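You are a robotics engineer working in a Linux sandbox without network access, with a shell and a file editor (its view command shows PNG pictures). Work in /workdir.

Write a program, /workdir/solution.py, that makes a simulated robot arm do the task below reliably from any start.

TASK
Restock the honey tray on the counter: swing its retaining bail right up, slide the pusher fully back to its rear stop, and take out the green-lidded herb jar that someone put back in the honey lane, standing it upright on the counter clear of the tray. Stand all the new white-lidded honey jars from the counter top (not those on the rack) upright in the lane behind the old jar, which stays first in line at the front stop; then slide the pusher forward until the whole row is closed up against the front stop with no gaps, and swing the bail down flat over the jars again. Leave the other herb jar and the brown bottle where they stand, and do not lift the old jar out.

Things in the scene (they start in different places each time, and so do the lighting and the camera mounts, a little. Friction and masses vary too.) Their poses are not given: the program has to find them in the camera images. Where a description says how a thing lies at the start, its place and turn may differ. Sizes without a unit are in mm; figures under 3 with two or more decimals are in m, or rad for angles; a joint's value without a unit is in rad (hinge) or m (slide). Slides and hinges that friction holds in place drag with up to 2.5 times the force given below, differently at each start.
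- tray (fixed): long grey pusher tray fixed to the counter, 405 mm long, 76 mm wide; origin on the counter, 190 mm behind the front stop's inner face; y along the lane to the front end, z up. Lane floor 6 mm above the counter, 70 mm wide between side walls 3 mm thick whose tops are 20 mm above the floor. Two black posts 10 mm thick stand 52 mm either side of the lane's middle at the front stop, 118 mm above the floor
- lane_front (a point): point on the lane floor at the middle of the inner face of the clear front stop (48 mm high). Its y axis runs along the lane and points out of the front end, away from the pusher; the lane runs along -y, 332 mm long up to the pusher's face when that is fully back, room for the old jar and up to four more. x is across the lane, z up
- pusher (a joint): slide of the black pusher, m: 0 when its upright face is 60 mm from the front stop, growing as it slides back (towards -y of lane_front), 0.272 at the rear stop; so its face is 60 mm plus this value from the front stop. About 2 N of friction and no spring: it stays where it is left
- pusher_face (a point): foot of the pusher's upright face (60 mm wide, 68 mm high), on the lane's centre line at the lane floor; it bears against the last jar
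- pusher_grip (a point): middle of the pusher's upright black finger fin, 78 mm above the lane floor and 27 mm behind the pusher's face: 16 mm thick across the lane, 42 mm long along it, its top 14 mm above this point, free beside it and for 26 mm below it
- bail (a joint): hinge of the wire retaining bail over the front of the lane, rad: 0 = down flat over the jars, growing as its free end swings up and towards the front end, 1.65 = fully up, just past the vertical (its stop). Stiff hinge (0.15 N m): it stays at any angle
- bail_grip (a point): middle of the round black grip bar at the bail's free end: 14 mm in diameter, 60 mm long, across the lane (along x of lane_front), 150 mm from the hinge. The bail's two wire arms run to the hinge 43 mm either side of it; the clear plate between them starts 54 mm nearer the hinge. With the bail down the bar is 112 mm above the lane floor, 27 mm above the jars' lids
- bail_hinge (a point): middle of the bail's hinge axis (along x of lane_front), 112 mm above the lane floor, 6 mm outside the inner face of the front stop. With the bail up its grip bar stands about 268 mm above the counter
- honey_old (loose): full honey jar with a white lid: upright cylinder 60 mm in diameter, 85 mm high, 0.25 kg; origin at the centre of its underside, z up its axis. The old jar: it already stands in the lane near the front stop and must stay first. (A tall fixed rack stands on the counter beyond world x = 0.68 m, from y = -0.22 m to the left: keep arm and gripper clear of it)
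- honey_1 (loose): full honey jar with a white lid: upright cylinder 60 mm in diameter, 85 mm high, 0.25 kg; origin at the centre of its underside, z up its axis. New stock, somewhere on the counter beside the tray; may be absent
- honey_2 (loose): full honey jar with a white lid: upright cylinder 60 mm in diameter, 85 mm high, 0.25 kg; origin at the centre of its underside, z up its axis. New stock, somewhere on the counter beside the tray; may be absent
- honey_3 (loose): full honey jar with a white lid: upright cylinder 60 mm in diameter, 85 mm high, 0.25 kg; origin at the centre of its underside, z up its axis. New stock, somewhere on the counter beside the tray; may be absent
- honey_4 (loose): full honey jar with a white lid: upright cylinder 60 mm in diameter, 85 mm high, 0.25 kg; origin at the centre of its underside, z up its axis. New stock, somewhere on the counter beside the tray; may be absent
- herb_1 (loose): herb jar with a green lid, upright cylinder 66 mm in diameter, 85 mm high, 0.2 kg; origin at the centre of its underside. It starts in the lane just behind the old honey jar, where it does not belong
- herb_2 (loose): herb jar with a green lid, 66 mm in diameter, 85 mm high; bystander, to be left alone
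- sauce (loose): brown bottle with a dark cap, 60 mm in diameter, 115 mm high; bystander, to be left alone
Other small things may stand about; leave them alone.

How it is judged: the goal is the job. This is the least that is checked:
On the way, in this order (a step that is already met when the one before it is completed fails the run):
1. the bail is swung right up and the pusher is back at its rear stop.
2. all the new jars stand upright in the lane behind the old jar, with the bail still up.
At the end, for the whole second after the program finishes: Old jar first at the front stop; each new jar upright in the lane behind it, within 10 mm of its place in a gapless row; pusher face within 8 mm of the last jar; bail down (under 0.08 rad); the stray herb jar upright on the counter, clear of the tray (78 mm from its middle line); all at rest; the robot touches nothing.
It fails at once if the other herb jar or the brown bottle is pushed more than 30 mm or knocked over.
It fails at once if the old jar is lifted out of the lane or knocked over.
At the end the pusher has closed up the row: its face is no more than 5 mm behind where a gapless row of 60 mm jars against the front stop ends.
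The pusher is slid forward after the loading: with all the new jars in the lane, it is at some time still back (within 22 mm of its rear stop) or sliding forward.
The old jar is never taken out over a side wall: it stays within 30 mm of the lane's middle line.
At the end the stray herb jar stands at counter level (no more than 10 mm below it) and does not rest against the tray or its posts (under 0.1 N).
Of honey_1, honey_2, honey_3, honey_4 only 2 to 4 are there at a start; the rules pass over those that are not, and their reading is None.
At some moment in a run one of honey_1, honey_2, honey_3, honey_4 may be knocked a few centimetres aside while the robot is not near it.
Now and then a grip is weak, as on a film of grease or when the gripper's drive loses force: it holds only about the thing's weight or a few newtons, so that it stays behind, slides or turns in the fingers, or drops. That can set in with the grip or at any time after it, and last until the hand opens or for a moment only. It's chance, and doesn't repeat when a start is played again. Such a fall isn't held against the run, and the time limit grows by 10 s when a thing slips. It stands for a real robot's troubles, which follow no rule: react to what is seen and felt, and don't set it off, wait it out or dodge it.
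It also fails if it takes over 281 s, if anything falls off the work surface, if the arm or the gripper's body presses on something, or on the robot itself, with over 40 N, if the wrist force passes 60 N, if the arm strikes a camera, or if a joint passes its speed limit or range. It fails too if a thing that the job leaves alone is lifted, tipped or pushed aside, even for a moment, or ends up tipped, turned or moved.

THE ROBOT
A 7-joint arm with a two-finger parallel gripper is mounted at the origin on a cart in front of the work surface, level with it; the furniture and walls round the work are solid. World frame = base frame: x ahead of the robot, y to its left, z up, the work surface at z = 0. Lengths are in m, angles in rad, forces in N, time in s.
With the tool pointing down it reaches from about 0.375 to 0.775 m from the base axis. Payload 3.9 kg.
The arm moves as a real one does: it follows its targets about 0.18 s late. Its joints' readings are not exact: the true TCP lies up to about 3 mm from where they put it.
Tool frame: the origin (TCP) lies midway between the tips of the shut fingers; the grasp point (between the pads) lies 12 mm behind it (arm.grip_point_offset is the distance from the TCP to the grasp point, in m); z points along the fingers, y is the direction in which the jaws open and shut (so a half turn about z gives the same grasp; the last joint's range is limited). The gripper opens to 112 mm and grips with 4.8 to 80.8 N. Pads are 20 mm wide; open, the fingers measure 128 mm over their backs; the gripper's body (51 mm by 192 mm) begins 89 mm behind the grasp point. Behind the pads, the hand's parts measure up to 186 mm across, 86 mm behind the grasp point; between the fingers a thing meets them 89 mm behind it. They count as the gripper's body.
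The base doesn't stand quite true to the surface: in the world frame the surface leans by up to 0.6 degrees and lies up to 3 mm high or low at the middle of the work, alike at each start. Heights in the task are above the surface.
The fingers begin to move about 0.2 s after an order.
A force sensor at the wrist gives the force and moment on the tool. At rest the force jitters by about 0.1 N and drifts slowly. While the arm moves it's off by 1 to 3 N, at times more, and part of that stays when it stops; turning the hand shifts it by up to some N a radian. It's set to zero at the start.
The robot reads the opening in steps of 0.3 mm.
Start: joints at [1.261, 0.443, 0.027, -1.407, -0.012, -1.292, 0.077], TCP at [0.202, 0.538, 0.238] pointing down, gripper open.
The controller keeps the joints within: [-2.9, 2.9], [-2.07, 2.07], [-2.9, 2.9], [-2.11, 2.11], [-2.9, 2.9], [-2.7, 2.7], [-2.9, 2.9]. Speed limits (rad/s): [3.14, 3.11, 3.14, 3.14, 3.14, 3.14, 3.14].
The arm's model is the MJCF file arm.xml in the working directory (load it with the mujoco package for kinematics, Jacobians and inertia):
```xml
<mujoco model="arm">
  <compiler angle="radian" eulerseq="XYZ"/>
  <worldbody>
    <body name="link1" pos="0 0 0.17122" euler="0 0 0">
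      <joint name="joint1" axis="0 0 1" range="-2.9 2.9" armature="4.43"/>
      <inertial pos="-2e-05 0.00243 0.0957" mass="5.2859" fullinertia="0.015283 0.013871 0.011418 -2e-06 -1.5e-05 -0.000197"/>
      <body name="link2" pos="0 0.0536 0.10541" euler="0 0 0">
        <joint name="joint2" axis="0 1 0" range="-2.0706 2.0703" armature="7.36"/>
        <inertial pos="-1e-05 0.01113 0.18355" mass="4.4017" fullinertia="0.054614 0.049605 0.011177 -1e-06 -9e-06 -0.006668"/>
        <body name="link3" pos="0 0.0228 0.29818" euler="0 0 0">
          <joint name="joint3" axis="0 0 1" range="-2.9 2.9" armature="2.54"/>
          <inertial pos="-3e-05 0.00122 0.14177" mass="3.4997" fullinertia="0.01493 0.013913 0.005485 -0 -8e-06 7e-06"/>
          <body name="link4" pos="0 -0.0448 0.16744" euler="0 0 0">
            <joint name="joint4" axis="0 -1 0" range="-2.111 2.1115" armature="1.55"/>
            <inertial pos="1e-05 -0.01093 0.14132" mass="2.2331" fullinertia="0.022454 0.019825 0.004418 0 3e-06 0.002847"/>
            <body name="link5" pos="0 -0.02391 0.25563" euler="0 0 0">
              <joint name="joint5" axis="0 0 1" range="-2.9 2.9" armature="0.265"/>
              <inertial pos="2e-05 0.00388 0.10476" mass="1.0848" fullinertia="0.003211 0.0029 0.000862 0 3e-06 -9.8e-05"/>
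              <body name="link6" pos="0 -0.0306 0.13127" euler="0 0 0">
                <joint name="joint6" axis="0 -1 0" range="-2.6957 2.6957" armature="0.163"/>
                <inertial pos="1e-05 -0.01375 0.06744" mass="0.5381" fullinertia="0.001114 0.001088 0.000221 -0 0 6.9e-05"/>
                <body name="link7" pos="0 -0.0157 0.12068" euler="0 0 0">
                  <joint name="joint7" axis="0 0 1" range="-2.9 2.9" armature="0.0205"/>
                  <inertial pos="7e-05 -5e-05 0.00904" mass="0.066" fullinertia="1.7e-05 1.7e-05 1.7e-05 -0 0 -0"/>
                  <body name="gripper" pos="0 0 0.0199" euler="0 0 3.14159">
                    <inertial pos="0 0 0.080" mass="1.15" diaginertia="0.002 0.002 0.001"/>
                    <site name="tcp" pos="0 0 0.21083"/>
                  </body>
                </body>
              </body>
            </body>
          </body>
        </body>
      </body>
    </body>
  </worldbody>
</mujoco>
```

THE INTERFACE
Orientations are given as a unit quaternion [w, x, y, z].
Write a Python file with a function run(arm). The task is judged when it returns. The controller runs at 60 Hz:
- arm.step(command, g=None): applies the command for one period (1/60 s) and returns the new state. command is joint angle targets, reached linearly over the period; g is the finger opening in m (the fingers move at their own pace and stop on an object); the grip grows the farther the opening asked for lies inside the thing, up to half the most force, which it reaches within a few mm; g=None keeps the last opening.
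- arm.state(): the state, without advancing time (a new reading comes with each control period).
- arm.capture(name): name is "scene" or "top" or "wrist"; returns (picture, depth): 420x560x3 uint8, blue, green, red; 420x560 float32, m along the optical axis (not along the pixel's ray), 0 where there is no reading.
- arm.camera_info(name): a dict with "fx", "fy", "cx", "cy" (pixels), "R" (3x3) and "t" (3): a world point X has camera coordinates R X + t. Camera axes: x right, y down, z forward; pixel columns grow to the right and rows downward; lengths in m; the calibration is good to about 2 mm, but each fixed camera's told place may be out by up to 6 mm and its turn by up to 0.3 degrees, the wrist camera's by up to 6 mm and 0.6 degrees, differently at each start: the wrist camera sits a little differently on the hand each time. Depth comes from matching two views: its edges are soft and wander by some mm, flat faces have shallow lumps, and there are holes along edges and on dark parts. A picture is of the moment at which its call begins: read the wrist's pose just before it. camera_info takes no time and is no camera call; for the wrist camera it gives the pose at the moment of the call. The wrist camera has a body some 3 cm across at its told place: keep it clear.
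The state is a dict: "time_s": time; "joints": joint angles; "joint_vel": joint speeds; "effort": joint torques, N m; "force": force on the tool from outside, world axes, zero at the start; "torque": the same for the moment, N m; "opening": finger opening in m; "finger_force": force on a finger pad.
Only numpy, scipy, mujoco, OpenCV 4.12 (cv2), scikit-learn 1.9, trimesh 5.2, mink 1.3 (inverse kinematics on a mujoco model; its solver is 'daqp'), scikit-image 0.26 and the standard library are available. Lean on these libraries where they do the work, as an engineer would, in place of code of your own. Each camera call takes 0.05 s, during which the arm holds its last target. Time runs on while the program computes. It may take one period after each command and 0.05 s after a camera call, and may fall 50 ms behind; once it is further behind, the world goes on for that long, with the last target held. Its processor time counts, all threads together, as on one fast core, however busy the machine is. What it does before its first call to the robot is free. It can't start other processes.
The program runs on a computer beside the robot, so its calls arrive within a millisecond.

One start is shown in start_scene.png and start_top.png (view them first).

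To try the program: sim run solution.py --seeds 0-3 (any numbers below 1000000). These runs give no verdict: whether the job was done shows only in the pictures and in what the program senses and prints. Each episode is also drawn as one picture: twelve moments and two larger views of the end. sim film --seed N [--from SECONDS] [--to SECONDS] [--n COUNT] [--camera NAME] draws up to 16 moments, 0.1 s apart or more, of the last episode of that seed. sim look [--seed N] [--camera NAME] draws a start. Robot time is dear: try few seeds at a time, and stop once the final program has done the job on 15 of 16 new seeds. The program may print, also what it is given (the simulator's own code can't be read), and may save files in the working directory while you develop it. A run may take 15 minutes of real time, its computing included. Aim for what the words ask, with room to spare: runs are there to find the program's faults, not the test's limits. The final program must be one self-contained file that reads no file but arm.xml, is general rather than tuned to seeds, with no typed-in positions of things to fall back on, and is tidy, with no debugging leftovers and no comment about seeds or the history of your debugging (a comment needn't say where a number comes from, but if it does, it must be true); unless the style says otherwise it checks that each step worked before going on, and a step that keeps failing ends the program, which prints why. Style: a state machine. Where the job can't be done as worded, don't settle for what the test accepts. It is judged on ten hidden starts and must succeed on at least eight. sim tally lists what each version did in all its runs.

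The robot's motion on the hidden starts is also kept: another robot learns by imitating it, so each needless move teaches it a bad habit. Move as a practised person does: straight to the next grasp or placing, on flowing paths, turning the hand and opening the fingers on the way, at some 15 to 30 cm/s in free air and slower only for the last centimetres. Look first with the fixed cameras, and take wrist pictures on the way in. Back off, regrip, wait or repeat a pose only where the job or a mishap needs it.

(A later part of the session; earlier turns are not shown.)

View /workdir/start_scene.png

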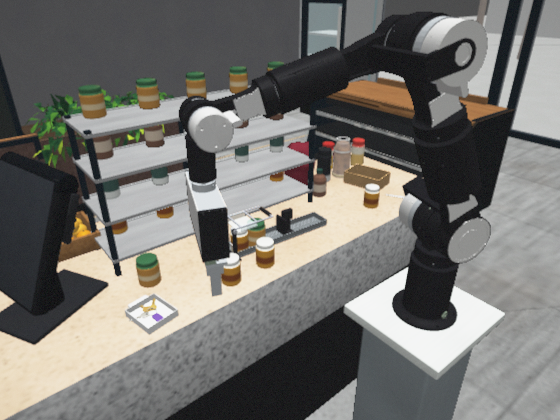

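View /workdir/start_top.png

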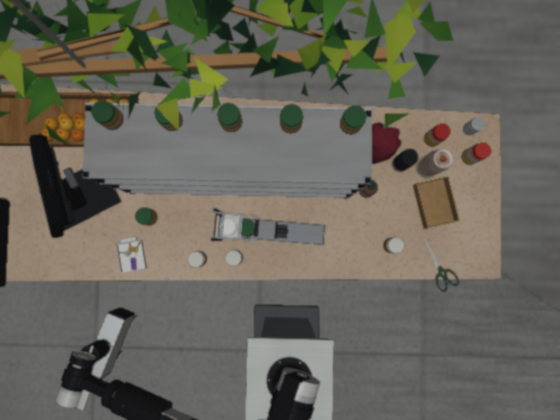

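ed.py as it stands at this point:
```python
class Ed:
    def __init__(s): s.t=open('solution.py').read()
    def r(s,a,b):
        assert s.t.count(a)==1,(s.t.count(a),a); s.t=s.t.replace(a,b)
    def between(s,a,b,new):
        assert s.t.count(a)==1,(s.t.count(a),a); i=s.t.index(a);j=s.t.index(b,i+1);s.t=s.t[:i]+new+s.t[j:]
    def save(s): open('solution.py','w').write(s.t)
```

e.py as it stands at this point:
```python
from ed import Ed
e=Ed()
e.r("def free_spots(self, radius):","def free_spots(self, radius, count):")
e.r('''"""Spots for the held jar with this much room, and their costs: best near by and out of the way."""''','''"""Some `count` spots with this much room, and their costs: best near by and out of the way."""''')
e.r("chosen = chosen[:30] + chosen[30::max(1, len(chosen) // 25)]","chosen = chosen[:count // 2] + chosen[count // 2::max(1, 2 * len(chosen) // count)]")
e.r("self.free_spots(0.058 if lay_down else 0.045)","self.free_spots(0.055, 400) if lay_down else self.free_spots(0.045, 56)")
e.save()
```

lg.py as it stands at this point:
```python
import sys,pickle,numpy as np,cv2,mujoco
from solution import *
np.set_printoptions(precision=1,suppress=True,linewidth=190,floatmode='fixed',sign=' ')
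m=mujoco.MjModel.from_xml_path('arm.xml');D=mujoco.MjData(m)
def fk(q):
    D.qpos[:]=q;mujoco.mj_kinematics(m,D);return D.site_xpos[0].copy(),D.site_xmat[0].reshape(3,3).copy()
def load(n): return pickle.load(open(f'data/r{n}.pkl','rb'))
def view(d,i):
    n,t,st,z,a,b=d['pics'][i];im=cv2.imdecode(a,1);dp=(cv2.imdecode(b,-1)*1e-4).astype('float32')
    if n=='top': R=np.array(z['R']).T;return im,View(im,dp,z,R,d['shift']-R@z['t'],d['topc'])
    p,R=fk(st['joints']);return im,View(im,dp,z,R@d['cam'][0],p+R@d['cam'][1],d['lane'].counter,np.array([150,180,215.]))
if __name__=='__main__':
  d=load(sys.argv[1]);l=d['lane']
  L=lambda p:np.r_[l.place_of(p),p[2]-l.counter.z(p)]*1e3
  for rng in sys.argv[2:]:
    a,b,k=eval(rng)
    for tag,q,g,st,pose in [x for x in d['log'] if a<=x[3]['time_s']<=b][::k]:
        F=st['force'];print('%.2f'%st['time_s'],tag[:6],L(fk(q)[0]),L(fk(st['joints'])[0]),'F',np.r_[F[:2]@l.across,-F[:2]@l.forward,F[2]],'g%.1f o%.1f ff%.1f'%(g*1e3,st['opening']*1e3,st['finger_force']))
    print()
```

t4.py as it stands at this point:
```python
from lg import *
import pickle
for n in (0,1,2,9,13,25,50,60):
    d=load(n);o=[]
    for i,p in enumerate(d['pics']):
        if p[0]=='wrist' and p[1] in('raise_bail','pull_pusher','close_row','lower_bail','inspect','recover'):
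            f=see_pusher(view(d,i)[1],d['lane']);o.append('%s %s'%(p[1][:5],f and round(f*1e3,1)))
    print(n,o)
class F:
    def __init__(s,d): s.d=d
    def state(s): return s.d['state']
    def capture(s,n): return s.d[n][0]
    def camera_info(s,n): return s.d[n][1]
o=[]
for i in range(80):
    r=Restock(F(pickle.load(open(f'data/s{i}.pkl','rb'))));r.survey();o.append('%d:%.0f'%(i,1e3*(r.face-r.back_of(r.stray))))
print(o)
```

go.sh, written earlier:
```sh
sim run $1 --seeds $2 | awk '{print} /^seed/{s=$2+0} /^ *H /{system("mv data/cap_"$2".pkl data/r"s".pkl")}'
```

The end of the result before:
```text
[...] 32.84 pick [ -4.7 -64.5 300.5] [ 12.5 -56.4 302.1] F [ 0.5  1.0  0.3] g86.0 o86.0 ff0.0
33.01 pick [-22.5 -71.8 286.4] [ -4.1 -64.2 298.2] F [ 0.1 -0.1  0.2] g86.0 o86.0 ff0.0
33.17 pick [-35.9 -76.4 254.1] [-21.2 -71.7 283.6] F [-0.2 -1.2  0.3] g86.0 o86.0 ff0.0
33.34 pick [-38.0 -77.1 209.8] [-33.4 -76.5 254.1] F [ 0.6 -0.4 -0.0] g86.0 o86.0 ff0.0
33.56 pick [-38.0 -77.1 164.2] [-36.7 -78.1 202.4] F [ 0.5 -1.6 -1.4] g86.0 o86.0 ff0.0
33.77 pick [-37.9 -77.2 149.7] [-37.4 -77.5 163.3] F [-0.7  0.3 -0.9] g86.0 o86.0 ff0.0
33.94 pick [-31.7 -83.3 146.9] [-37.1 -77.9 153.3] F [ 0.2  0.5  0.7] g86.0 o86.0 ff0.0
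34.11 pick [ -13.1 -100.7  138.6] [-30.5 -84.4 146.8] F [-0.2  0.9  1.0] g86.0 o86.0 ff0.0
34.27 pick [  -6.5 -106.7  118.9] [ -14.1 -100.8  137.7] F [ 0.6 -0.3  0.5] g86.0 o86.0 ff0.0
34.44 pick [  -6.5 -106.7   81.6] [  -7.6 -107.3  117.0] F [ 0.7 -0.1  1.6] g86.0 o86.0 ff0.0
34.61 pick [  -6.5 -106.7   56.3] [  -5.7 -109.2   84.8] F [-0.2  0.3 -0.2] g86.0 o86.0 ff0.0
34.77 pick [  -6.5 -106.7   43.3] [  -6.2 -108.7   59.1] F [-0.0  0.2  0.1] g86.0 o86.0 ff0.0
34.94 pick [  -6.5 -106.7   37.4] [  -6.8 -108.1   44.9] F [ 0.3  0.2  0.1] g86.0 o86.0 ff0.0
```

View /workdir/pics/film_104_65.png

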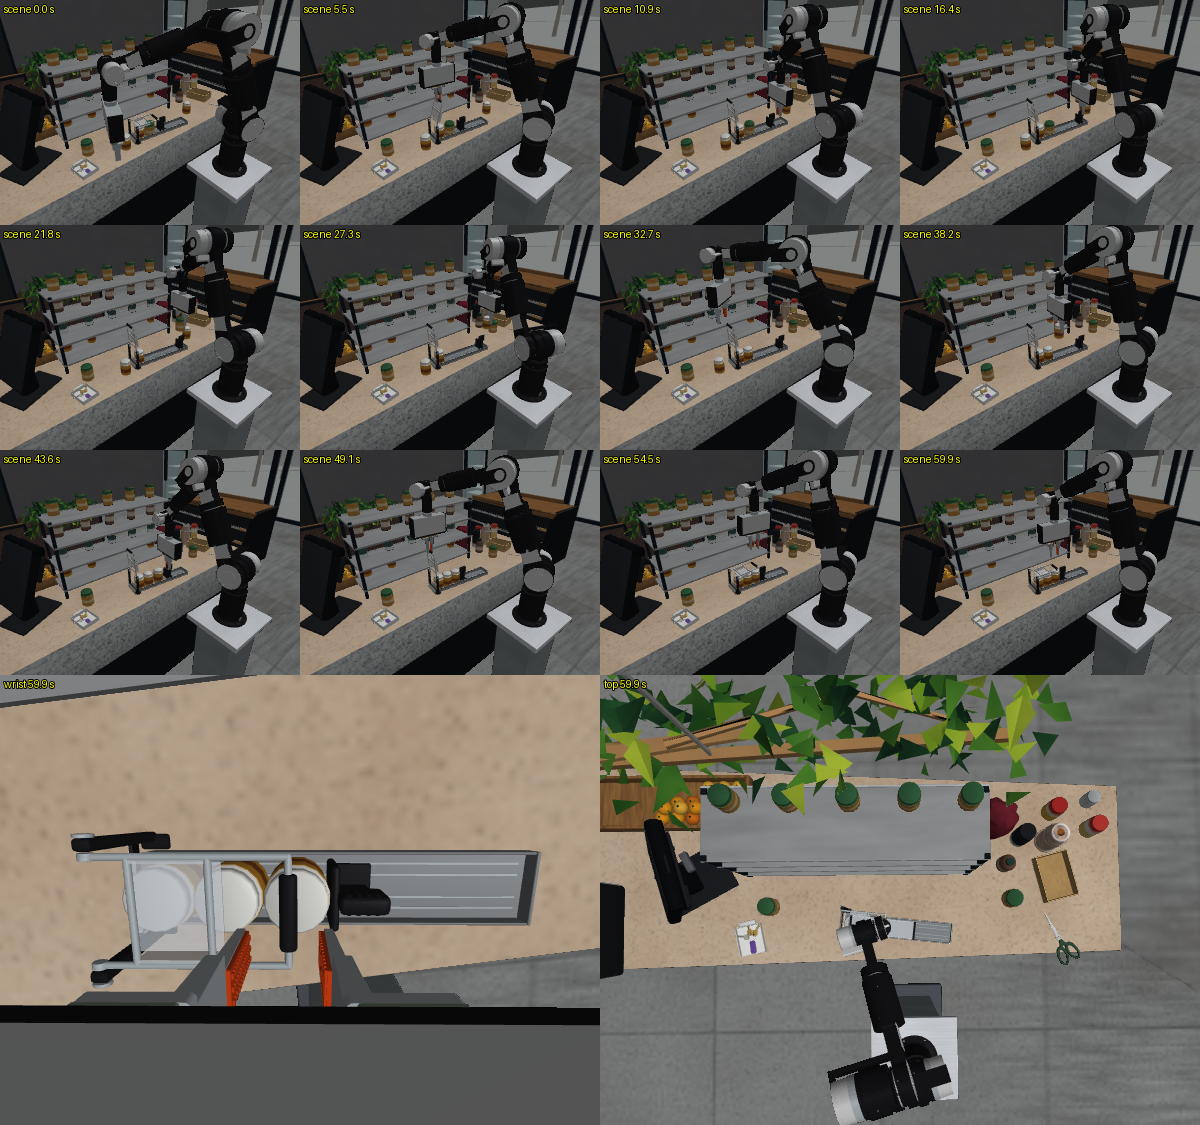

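```bash
cd /workdir && python - <<'EOF'
import ast,re
s=open('solution.py').read();t=ast.parse(s)
names=set()
for n in ast.walk(t):
    if isinstance(n,(ast.FunctionDef,ast.ClassDef)): names.add(n.name)
    if isinstance(n,ast.Name) and isinstance(n.ctx,ast.Store): names.add(n.id)
    if isinstance(n,ast.Attribute) and isinstance(n.ctx,ast.Store): names.add(n.attr)
    if isinstance(n,ast.alias): names.add(n.name.split('.')[-1])
print([n for n in names if len(re.findall(r'\b%s\b'%n,s))<2])
for f in ast.walk(t):
    if isinstance(f,ast.FunctionDef):
        st={n.id for n in ast.walk(f) if isinstance(n,ast.Name) and isinstance(n.ctx,ast.Store)}|{a.arg for a in f.args.args}
        ld={n.id for n in ast.walk(f) if isinstance(n,ast.Name) and isinstance(n.ctx,ast.Load)}
        if st-ld-{'_','self'}: print(f.name,st-ld)
for i,l in enumerate(s.split('\n'),1):
    if len(l)>112: print(i,len(l),l)
EOF
grep -n "#" solution.py | cut -c1-150; grep -n "open(\|from_xml" solution.py
```

```text
['numpy']
take_bar {'robot'}
868 113         view = View(image[:rows], depth[:rows], info, rotation @ camera_rotation, tcp + rotation @ camera_centre,
1199 116             self.target = min(to_move, key=lambda jar: (not self.near_edge(jar), distance(jar.xy, self.robot.pose)))
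1224 113             change = grasp_pose(self.lane.bar(self.bail), self.lane.angle - np.pi / 2, lean) + higher * UP - goal
1288 119         tcp = self.lane.point((width * cos - FIN_THICK) / 2, face + FIN_BEHIND_FACE, FIN_TOP - depth + width * sin / 2)
1400 113         yaw, lean, roll, higher, costs = (self.upright_grasps(jar) if jar.upright else self.fallen_grasps(jar)).T
1436 119             small = np.linalg.norm(change[:3]) < 0.012 and abs(turn) < 0.15 and jar.upright == (planned_axis[2] > 0.95)
1442 113                                     lambda: self.in_wrist_view(top, 0.024 if jar.upright else 0.035, 0.14), look)
1488 116         return [jar for i, jar in enumerate(self.row()) if i == 0 or self.back_of(jar) < self.last_place(i) + 0.008]
1688 121                 lookout = np.r_[0.5 * heading(bearing), 0.22, np.clip(robot.pose[3], bearing - 2.4, bearing + 2.4), 0, 0]
1737 113             print("a jar is no longer on the counter: the job cannot be done in full; carrying on with the rest")
28:DT, LAG = 1 / 60, 11                                       # control period; the arm's lag in periods
31:# The tray, with heights above the counter.
37:# The jars and the rack.
39:RACK_X, RACK_Y = 0.673, -0.22                              # the shelves jut a little beyond the posts
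40:RACK = (RACK_X + 0.5, RACK_Y + 0.75, 0, 0.5, 0.75, 0, 0.56)  # as a prism; see Obstacles
42:# The hand, in the tool frame. The outlines are those of the orange pads, the hand wide open, as
43:# the wrist camera sees them. BODY_EDGE is the (x, z) of the edge of the body's grey face, and
44:# BODY_CORNER that of the edge beyond which the body hides everything from the camera.
53:# How the job is done.
54:WORK_LOW, WORK_HIGH = (0.30, -0.62), (0.78, 0.70)          # the part of the counter that is searched
55:CRUISE, CREEP = 0.28, 0.011                                # m/s: in free air, and feeling for a stop
56:MARGIN, LEAST_GAP = 0.02, 0.004                            # wanted clearance, and the least accepted
57:JAR_GRIP_UP = 0.050                                        # grasp point above a jar's base
58:JAR_APPROACH = 0.09                                        # straight run along the fingers to a jar
59:JAR_SPARE, RELEASE_SPARE = 0.026, 0.016                    # opening beyond a jar's, to take and leave it
60:STAND_UP_LEAN = 0.8                                        # the hand's lean on a lying jar
61:NARROW = 0.038                                             # opening for the bar and the fin
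62:SQUEEZE_PER_NEWTON = 0.000026                              # squeeze on the fin for each N of grip
63:WEAK_GRIP = 28                                             # pad force below which a jar is not safe
64:MAX_MISHAPS, MAX_VISITS = 5, 24                            # for each state
181:# --------------------------------------------------------------------------------------- seeing
384:        marks = []                                         # across, back, up, outward (across, back)
484:    # The lid's top is the line through the most points; its white side lies square to that.
551:# ------------------------------------------------------------------------------------- planning
559:    grasp: np.ndarray                                      # the hand pose in which it was taken
698:# --------------------------------------------------------------------------------------- moving
817:# -------------------------------------------------------------------------------------- the job
826:        self.top_shift = np.zeros(3)                       # puts the top camera in step with the arm
829:        self.bail, self.face = 0.0, None                   # bail angle; pusher face behind the front stop
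832:        self.pathless = []                                 # grasps to which no path was found
834:        self.lift = 0.0                                    # straight rise that frees the fingers
852:    # ---- pictures
894:    # ---- what is where
944:    # ---- choosing poses and paths
1007:        if self.held:                                      # a carried jar is best kept over the counter
1060:    # ---- the fingers
1149:    # ---- states: looking and deciding
1205:    # ---- states: the bail
1250:        # The bar rolls a little along the pads: towards their tips when raised, away when lowered.
1279:    # ---- states: the pusher
1356:    # ---- states: the jars
1648:    # ---- states: checking and recovering
704:        model = mujoco.MjModel.from_xml_path("arm.xml")
```

```bash
cd /workdir && cat > e.py <<'EOF'
from ed import Ed
e=Ed()
e.r('''        view = View(image[:rows], depth[:rows], info, rotation @ camera_rotation, tcp + rotation @ camera_centre,
                    self.lane.counter if self.lane_is_exact else None, self.counter_colour)''','''        view = View(image[:rows], depth[:rows], info, rotation @ camera_rotation,
                    tcp + rotation @ camera_centre, self.lane.counter if self.lane_is_exact else None,
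                    self.counter_colour)''')
e.r('''min(to_move, key=lambda jar: (not self.near_edge(jar), distance(jar.xy, self.robot.pose)))''','''min(to_move,
                              key=lambda jar: (not self.near_edge(jar), distance(jar.xy, self.robot.pose)))''')
e.r('''        robot = self.robot
        yaw, leans = self.lane.angle - np.pi / 2, np.array([0, 0.1, 0.2, 0.3])
        obstacles, spheres = self.obstacles(with_bail=False), hand_spheres(NARROW)[[0]]
        for lean in leans:
            sweep = np.array([grasp_pose(self.lane.bar(angle), yaw, lean) for angle in (0, 0.8, BAIL_UP)])
            if obstacles.hand_gaps(sweep, spheres).min() > 1.4 * MARGIN:
                break
        goal = grasp_pose(self.lane.bar(self.bail), yaw, lean) + higher * UP
''','''
        def on_bar(angle, lean):
            return grasp_pose(self.lane.bar(angle), self.lane.angle - np.pi / 2, lean)

        obstacles, camera = self.obstacles(with_bail=False), hand_spheres(NARROW)[:1]
        for lean in (0, 0.1, 0.2, 0.3):
            sweep = np.array([on_bar(angle, lean) for angle in (0, 0.8, BAIL_UP)])
            if obstacles.hand_gaps(sweep, camera).min() > 1.4 * MARGIN:
                break
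        goal = on_bar(self.bail, lean) + higher * UP
''')
e.r("change = grasp_pose(self.lane.bar(self.bail), self.lane.angle - np.pi / 2, lean) + higher * UP - goal","change = on_bar(self.bail, lean) + higher * UP - goal")
e.r('''face + FIN_BEHIND_FACE, FIN_TOP - depth + width * sin / 2)
        return np.r_[tcp, yaw, 0, roll * np.sign(np.cos(yaw - self.lane.angle)) * -1], width''','''face + FIN_BEHIND_FACE,
                              FIN_TOP - depth + width * sin / 2)
        return np.r_[tcp, yaw, 0, -roll * np.sign(np.cos(yaw - self.lane.angle))], width''')
e.r('''        yaw, lean, roll, higher, costs = (self.upright_grasps(jar) if jar.upright else self.fallen_grasps(jar)).T
''','''        options = self.upright_grasps(jar) if jar.upright else self.fallen_grasps(jar)
        yaw, lean, roll, higher, costs = options.T
''')
e.r('''            small = np.linalg.norm(change[:3]) < 0.012 and abs(turn) < 0.15 and jar.upright == (planned_axis[2] > 0.95)
''','''            small = (np.linalg.norm(change[:3]) < 0.012 and abs(turn) < 0.15
                     and jar.upright == (planned_axis[2] > 0.95))
''')
e.r('''        try:
            arrived = self.approach(goal, JAR_APPROACH, jar.diameter + JAR_SPARE,
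                                    lambda: self.in_wrist_view(top, 0.024 if jar.upright else 0.035, 0.14), look)
''','''        around = 0.024 if jar.upright else 0.035
        try:
            arrived = self.approach(goal, JAR_APPROACH, jar.diameter + JAR_SPARE,
                                    lambda: self.in_wrist_view(top, around, 0.14), look)
''')
e.r("enumerate(self.row()) if i == 0 or","enumerate(self.row())\n                if i == 0 or")
e.r('''                lookout = np.r_[0.5 * heading(bearing), 0.22, np.clip(robot.pose[3], bearing - 2.4, bearing + 2.4), 0, 0]
''','''                yaw = np.clip(robot.pose[3], bearing - 2.4, bearing + 2.4)
                lookout = np.r_[0.5 * heading(bearing), 0.22, yaw, 0, 0]
''')
e.r('"a jar is no longer on the counter: the job cannot be done in full; carrying on with the rest"','"a jar is missing, so the job cannot be done in full; carrying on with the rest"')
e.r("-0.02 * np.array([0, 0, 1])","np.array([0, 0, -0.02])")
e.r('''        """Whether something is between the fingers''','''        """Whether something is between the fingers''')
e.save()
EOF
python e.py; sim run solution.py --seeds 100-103
```

```text
seed 100: ran (27.19 s, 0.09 s of it while the program computed)
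  peaks (forces smoothed over 0.04 s; joint_speed as a share of its limit): {'wrist_N': 28.99, 'joint_speed': 0.29}
  printed:
    10.3 s, pull_pusher: the fingers did not close on it
    13.4 s, pull_pusher: the fingers did not close on it
    16.5 s, pull_pusher: the fingers did not close on it
    19.6 s, pull_pusher: the fingers did not close on it
    22.8 s, pull_pusher: the fingers did not close on it
    25.9 s, pull_pusher: the fingers did not close on it
    stopped: pull_pusher keeps failing: the fingers did not close on it
seed 101: ran (61.28 s, 0.53 s of it while the program computed)
  peaks (forces smoothed over 0.04 s; joint_speed as a share of its limit): {'wrist_N': 25.1, 'joint_speed': 0.42}
  printed:
    done: bail at 0.009 rad, pusher face at 0.2989 m, 4 new jars
seed 102: ran (48.63 s, 0.18 s of it while the program computed)
  peaks (forces smoothed over 0.04 s; joint_speed as a share of its limit): {'wrist_N': 24.29, 'joint_speed': 0.31}
  printed:
    15.3 s: the grip is weak
    done: bail at 0.008 rad, pusher face at 0.1792 m, 2 new jars
seed 103: ran (26.62 s, 0.25 s of it while the program computed)
  peaks (forces smoothed over 0.04 s; joint_speed as a share of its limit): {'wrist_N': 55.07, 'joint_speed': 0.55}
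  printed:
    18.7 s, set_aside: the jar landed on something
    20.0 s, set_aside: the jar landed on something
    21.3 s, set_aside: the jar landed on something
    22.6 s, set_aside: the jar landed on something
    24.0 s, set_aside: the jar landed on something
    25.3 s, set_aside: the jar landed on something
    stopped: set_aside keeps failing: the jar landed on something
seed 100 drawn, picture: /workdir/pics/film_108_100.png
seed 101 drawn, picture: /workdir/pics/film_108_101.png
seed 102 drawn, picture: /workdir/pics/film_108_102.png
seed 103 drawn, picture: /workdir/pics/film_108_103.png
4 run
```

View /workdir/pics/film_108_100.png

View /workdir/pics/film_108_103.png

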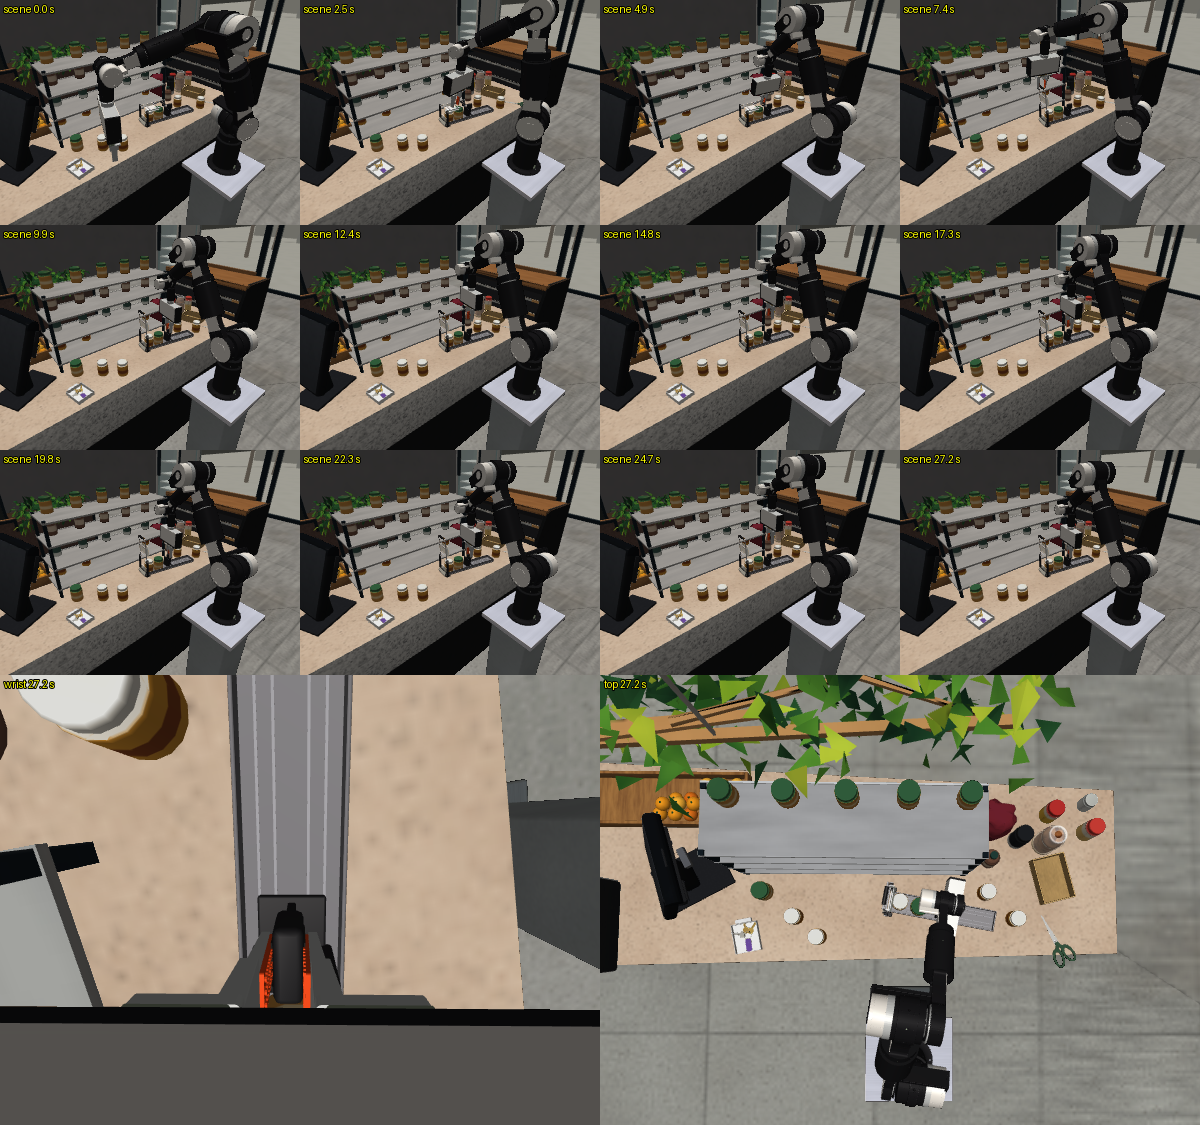

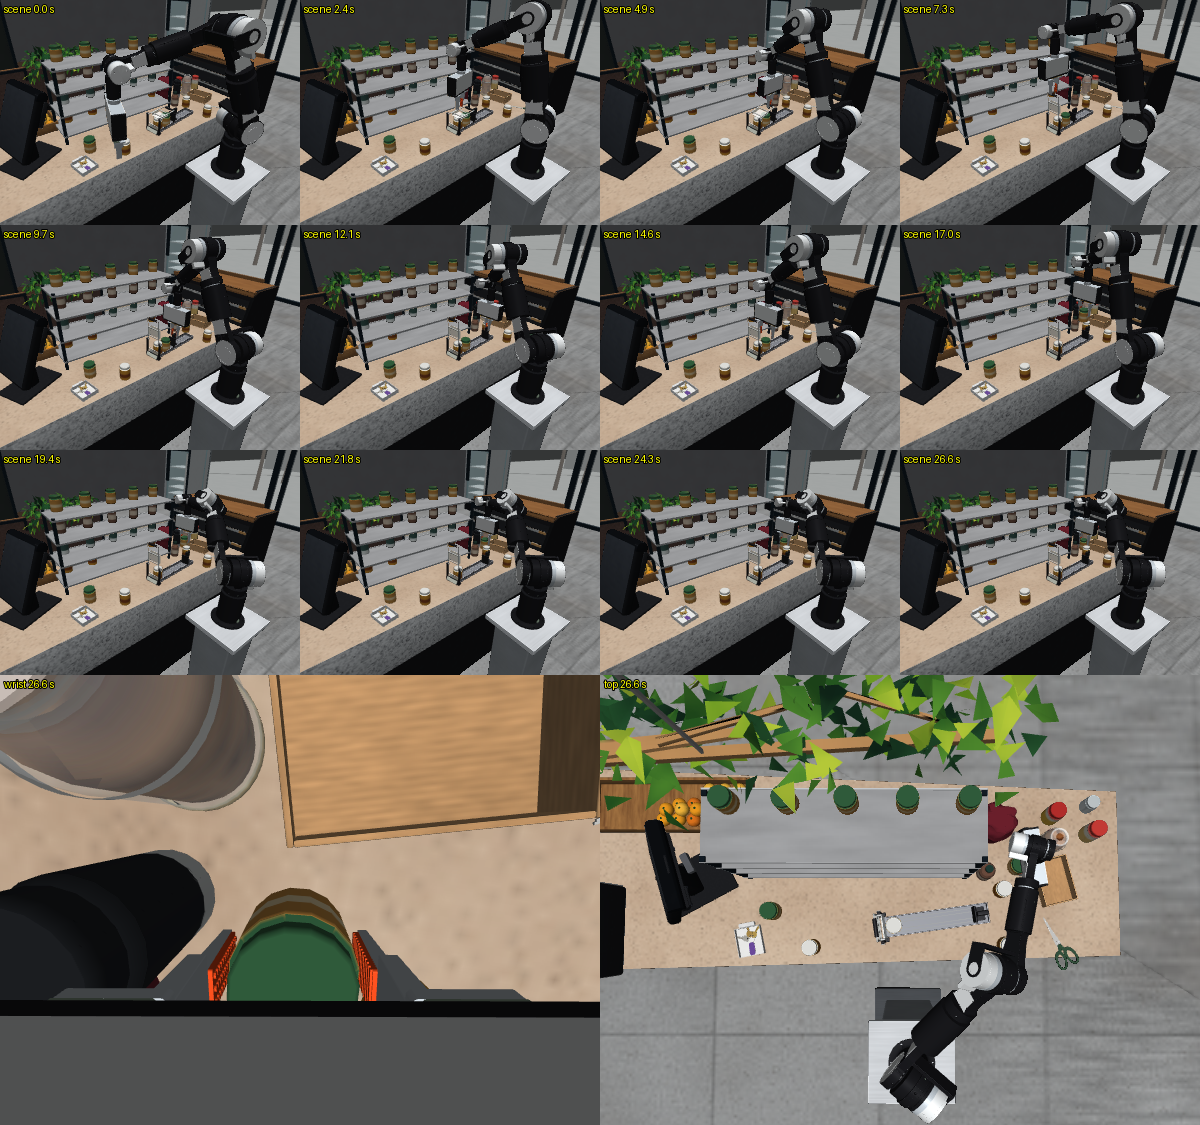

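```bash
cd /workdir && cat cap.py; sed -i 's/60\*28/60*11/' dev2.py; sh go.sh dev2.py 100; python lg.py 100 8.5,10.5,4
```

```text
import numpy as np, pickle, hashlib
def run(arm):
    d={n:(arm.capture(n),arm.camera_info(n)) for n in('top','wrist')}
    d['state']=arm.state()
    h=hashlib.md5(d['top'][0][0].tobytes()).hexdigest()[:6]
    pickle.dump(d,open(f'data/cap_{h}.pkl','wb'));print('H',h)
seed 100: ran (12.59 s, 0.07 s of it while the program computed)
  peaks (forces smoothed over 0.04 s; joint_speed as a share of its limit): {'wrist_N': 28.91, 'joint_speed': 0.29}
  printed:
    10.3 s, pull_pusher: the fingers did not close on it
    stopped cut
    raise_bail 0.0-6.8 F31 corr[ 6.8 10.8  0.5] stop1 x2.5 b-17.9 z255.5 | pull_pusher 6.8-10.3 F8 corr[0. 0. 0.] | recover 10.3-11.3 F18
    H 1ab01f
seed 100 drawn, picture: /workdir/pics/film_109_100.png
1 run
8.51 pull_p [-33.8 127.8 245.8] [-36.3 104.5 261.5] F [ 0.3 -0.5  0.3] g38.0 o37.8 ff0.0
8.57 pull_p [-31.3 136.4 240.7] [-36.2 113.4 256.6] F [-0.5 -1.3 -0.1] g38.0 o37.8 ff0.0
8.64 pull_p [-28.3 144.9 235.0] [-34.4 122.0 252.2] F [-0.4 -0.7 -0.6] g38.0 o37.8 ff0.0
8.71 pull_p [-24.9 153.3 228.3] [-32.3 130.6 247.5] F [ 0.6 -1.1 -0.2] g38.0 o37.8 ff0.0
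8.78 pull_p [-21.0 161.6 220.4] [-30.5 139.3 242.1] F [ 0.5 -0.4 -0.1] g38.0 o37.8 ff0.0
8.84 pull_p [-16.8 169.8 211.0] [-28.3 147.9 235.8] F [-1.0  1.9 -0.6] g38.0 o37.8 ff0.0
8.91 pull_p [-12.3 177.6 199.7] [-24.6 156.2 228.5] F [ 0.1 -0.5  1.5] g38.0 o37.8 ff0.0
8.97 pull_p [ -7.9 184.6 186.2] [-20.4 164.3 219.8] F [-0.1 -0.4  1.4] g38.0 o37.8 ff0.0
9.09 pull_p [ -4.0 190.3 170.3] [-11.1 177.6 201.6] F [-0.7  0.6  0.4] g38.0 o37.8 ff0.0
9.16 pull_p [ -1.4 194.1 152.8] [ -6.3 183.5 191.4] F [-1.1 -0.1 -0.0] g38.0 o37.8 ff0.0
9.22 pull_p [ -0.1 195.8 134.8] [ -3.0 188.1 180.5] F [-0.4  0.4  0.9] g38.0 o37.8 ff0.0
9.29 pull_p [ -0.0 196.0 118.8] [ -0.2 192.0 166.7] F [ 0.4  0.4 -0.1] g38.0 o37.8 ff0.0
9.36 pull_p [ -0.0 196.0 106.1] [   1.5  194.5  150.8] F [-0.0 -0.4 -0.1] g38.0 o37.8 ff0.0
9.43 pull_p [ -0.0 196.0  96.4] [   2.1  195.5  135.1] F [ 0.1 -0.0  0.8] g38.0 o37.8 ff0.0
9.49 pull_p [ -0.0 196.0  88.9] [   2.2  195.8  121.2] F [-0.2 -1.1 -0.4] g38.0 o37.8 ff0.0
9.56 pull_p [ -0.0 196.0  83.2] [   2.3  196.0  109.9] F [ 0.4 -0.5 -1.4] g38.0 o37.8 ff0.0
9.62 pull_p [ -0.0 196.0  78.8] [   2.4  196.0  100.9] F [-0.2 -0.6 -0.1] g38.0 o37.8 ff0.0
9.69 pull_p [ -0.0 196.0  75.5] [   2.3  195.9   93.1] F [-0.0 -0.2  0.1] g38.0 o37.8 ff0.0
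9.76 pull_p [ -0.0 196.0  73.1] [   1.8  195.8   86.4] F [-0.6 -0.4 -0.5] g38.0 o37.8 ff0.0
9.82 pull_p [   0.0  196.0   72.1] [   1.2  195.8   81.1] F [-0.6 -0.1 -0.2] g38.0 o37.8 ff0.0
9.89 pull_p [   0.0  196.0   72.0] [   0.8  195.9   77.2] F [-0.3 -0.1 -0.1] g38.0 o37.8 ff0.0
9.96 pull_p [   0.0  196.0   72.0] [   0.5  196.0   74.8] F [-0.9 -0.7  0.3] g15.7 o37.8 ff0.0
10.03 pull_p [   0.0  196.0   72.0] [   0.3  196.0   73.6] F [-0.4 -0.3 -0.1] g15.7 o37.8 ff0.0
10.09 pull_p [   0.0  196.0   72.0] [   0.3  196.0   73.0] F [-0.4 -0.4  0.2] g15.7 o37.8 ff0.0
10.16 pull_p [   0.0  196.0   72.0] [   0.3  196.0   72.7] F [-0.3 -0.3  0.0] g15.7 o33.7 ff0.0
10.22 pull_p [   0.0  196.0   72.0] [   0.2  196.0   72.6] F [-0.5 -0.5  0.2] g15.7 o26.5 ff0.0
10.29 recove [   0.0  196.0   72.0] [ -0.7 196.1  72.3] F [-13.4  -1.9  12.1] g38.0 o19.3 ff6.5
10.36 recove [   0.0  196.0   72.0] [ -2.0 196.1  71.9] F [-11.9  -1.0  12.0] g38.0 o16.5 ff5.7
10.43 recove [   0.0  196.0   72.0] [ -2.3 196.1  71.8] F [-12.2  -1.0  12.9] g38.0 o16.2 ff5.9
10.49 recove [   0.0  196.0   72.0] [ -2.2 196.1  71.8] F [-7.3 -0.5  6.7] g38.0 o16.5 ff3.4
```

```bash
cd /workdir && cat > t4.py <<'EOF'
from lg import *
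for n in (0,9,13,24,25,50,60,65,100):
  try: d=load(n)
  except: continue
  o=[];l=d['lane']
  for i,p in enumerate(d['pics']):
    if p[0]=='wrist' and p[1] in('pull_pusher','close_row'):
        v=view(d,i)[1];f=see_pusher(v,l)
        if f is None: continue
        a,b=l.place_of(v.points[v.black()&(np.abs(v.height-FIN_TOP+.002)<.006)]);k=(abs(a)<.02)&(abs(b-f-.027)<.014)
        pa=np.percentile(a[k],(3,97))*1e3
        pts=l.point(np.repeat([[-.008],[.008]],10,1).ravel(),np.tile(f+.027+np.linspace(-.012,.012,10),2),FIN_TOP-.004);out=np.c_[np.repeat([-1,1],10)[:,None]*l.across,np.zeros(20)]
        L=[x for x in d['log'] if x[0]==p[1] and x[3]['time_s']>p[2]['time_s'] and x[3]['finger_force']>5]
        xs=[l.place_of(fk(x[3]['joints'])[0])[0]*1e3 for x in L[10:30]] or [l.place_of(fk(d['log'][-35][3]['joints'])[0])[0]*1e3]
        o.append('%s n%d mid%.1f w%.1f med%.1f | felt %.1f roll%.2f'%(p[1][:4],k.sum(),pa.mean(),pa[1]-pa[0],np.median(a[k])*1e3,np.mean(xs),L[0][4][5] if L else 0))
  print(n,o)
EOF
python t4.py; sim run cap.py --seeds 103 | awk '/^ *H /{system("mv data/cap_"$2".pkl data/s103.pkl")}'; timeout 300 python t2.py "[103,65]"
```

View /workdir/a.png

```text
103 n 3 t49 v1.5 gap0.033 herb [ 0.45 -0.44] -0.124 0.72/0.64 z0.24 y-90 | 0.42/0.24 z0.31 y-180 | 0.42/0.26 z0.16 y-180 | *0.61/0.45 z0.15 y-180 | 0.28/0.11 z0.14 y-180 | *0.45/0.34 z0.11 y-180 | 0.72/0.38 z0.22 y-180 | *0.85/0.45 z0.30 y-180 | 0.48/0.28 z0.15 y-200 lean-0.25 | *0.43/0.22 z0.18 y-180 lean-0.25 | 0.25/0.11 z0.14 y-180 | 0.47/0.27 z0.34 y-90
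65 n 2 t45 v1.3 gap0.040 herb [0.585 0.025] 0.109 0.60/0.51 z0.24 y-90 | 0.42/0.24 z0.31 y-180 | 0.42/0.26 z0.16 y-180 | *0.26/0.15 z0.11 y-230 | 0.45/0.27 z0.15 y-230 | *0.54/0.39 z0.15 y-180 | 0.66/0.20 z0.30 y0 | *0.81/0.26 z0.38 y0 | 0.32/0.18 z0.15 y0 | 0.43/0.21 z0.34 y-90
Traceback (most recent call last):
  File "/workdir/t4.py", line 15, in <module>
    o.append('%s n%d mid%.1f w%.1f med%.1f | felt %.1f roll%.2f'%(p[1][:4],k.sum(),pa.mean(),pa[1]-pa[0],np.median(a[k])*1e3,np.mean(xs),L[0][4][5] if L else 0))
                                                                                                                                         ~~~~~~~^^^
IndexError: index 5 is out of bounds for axis 0 with size 5
```

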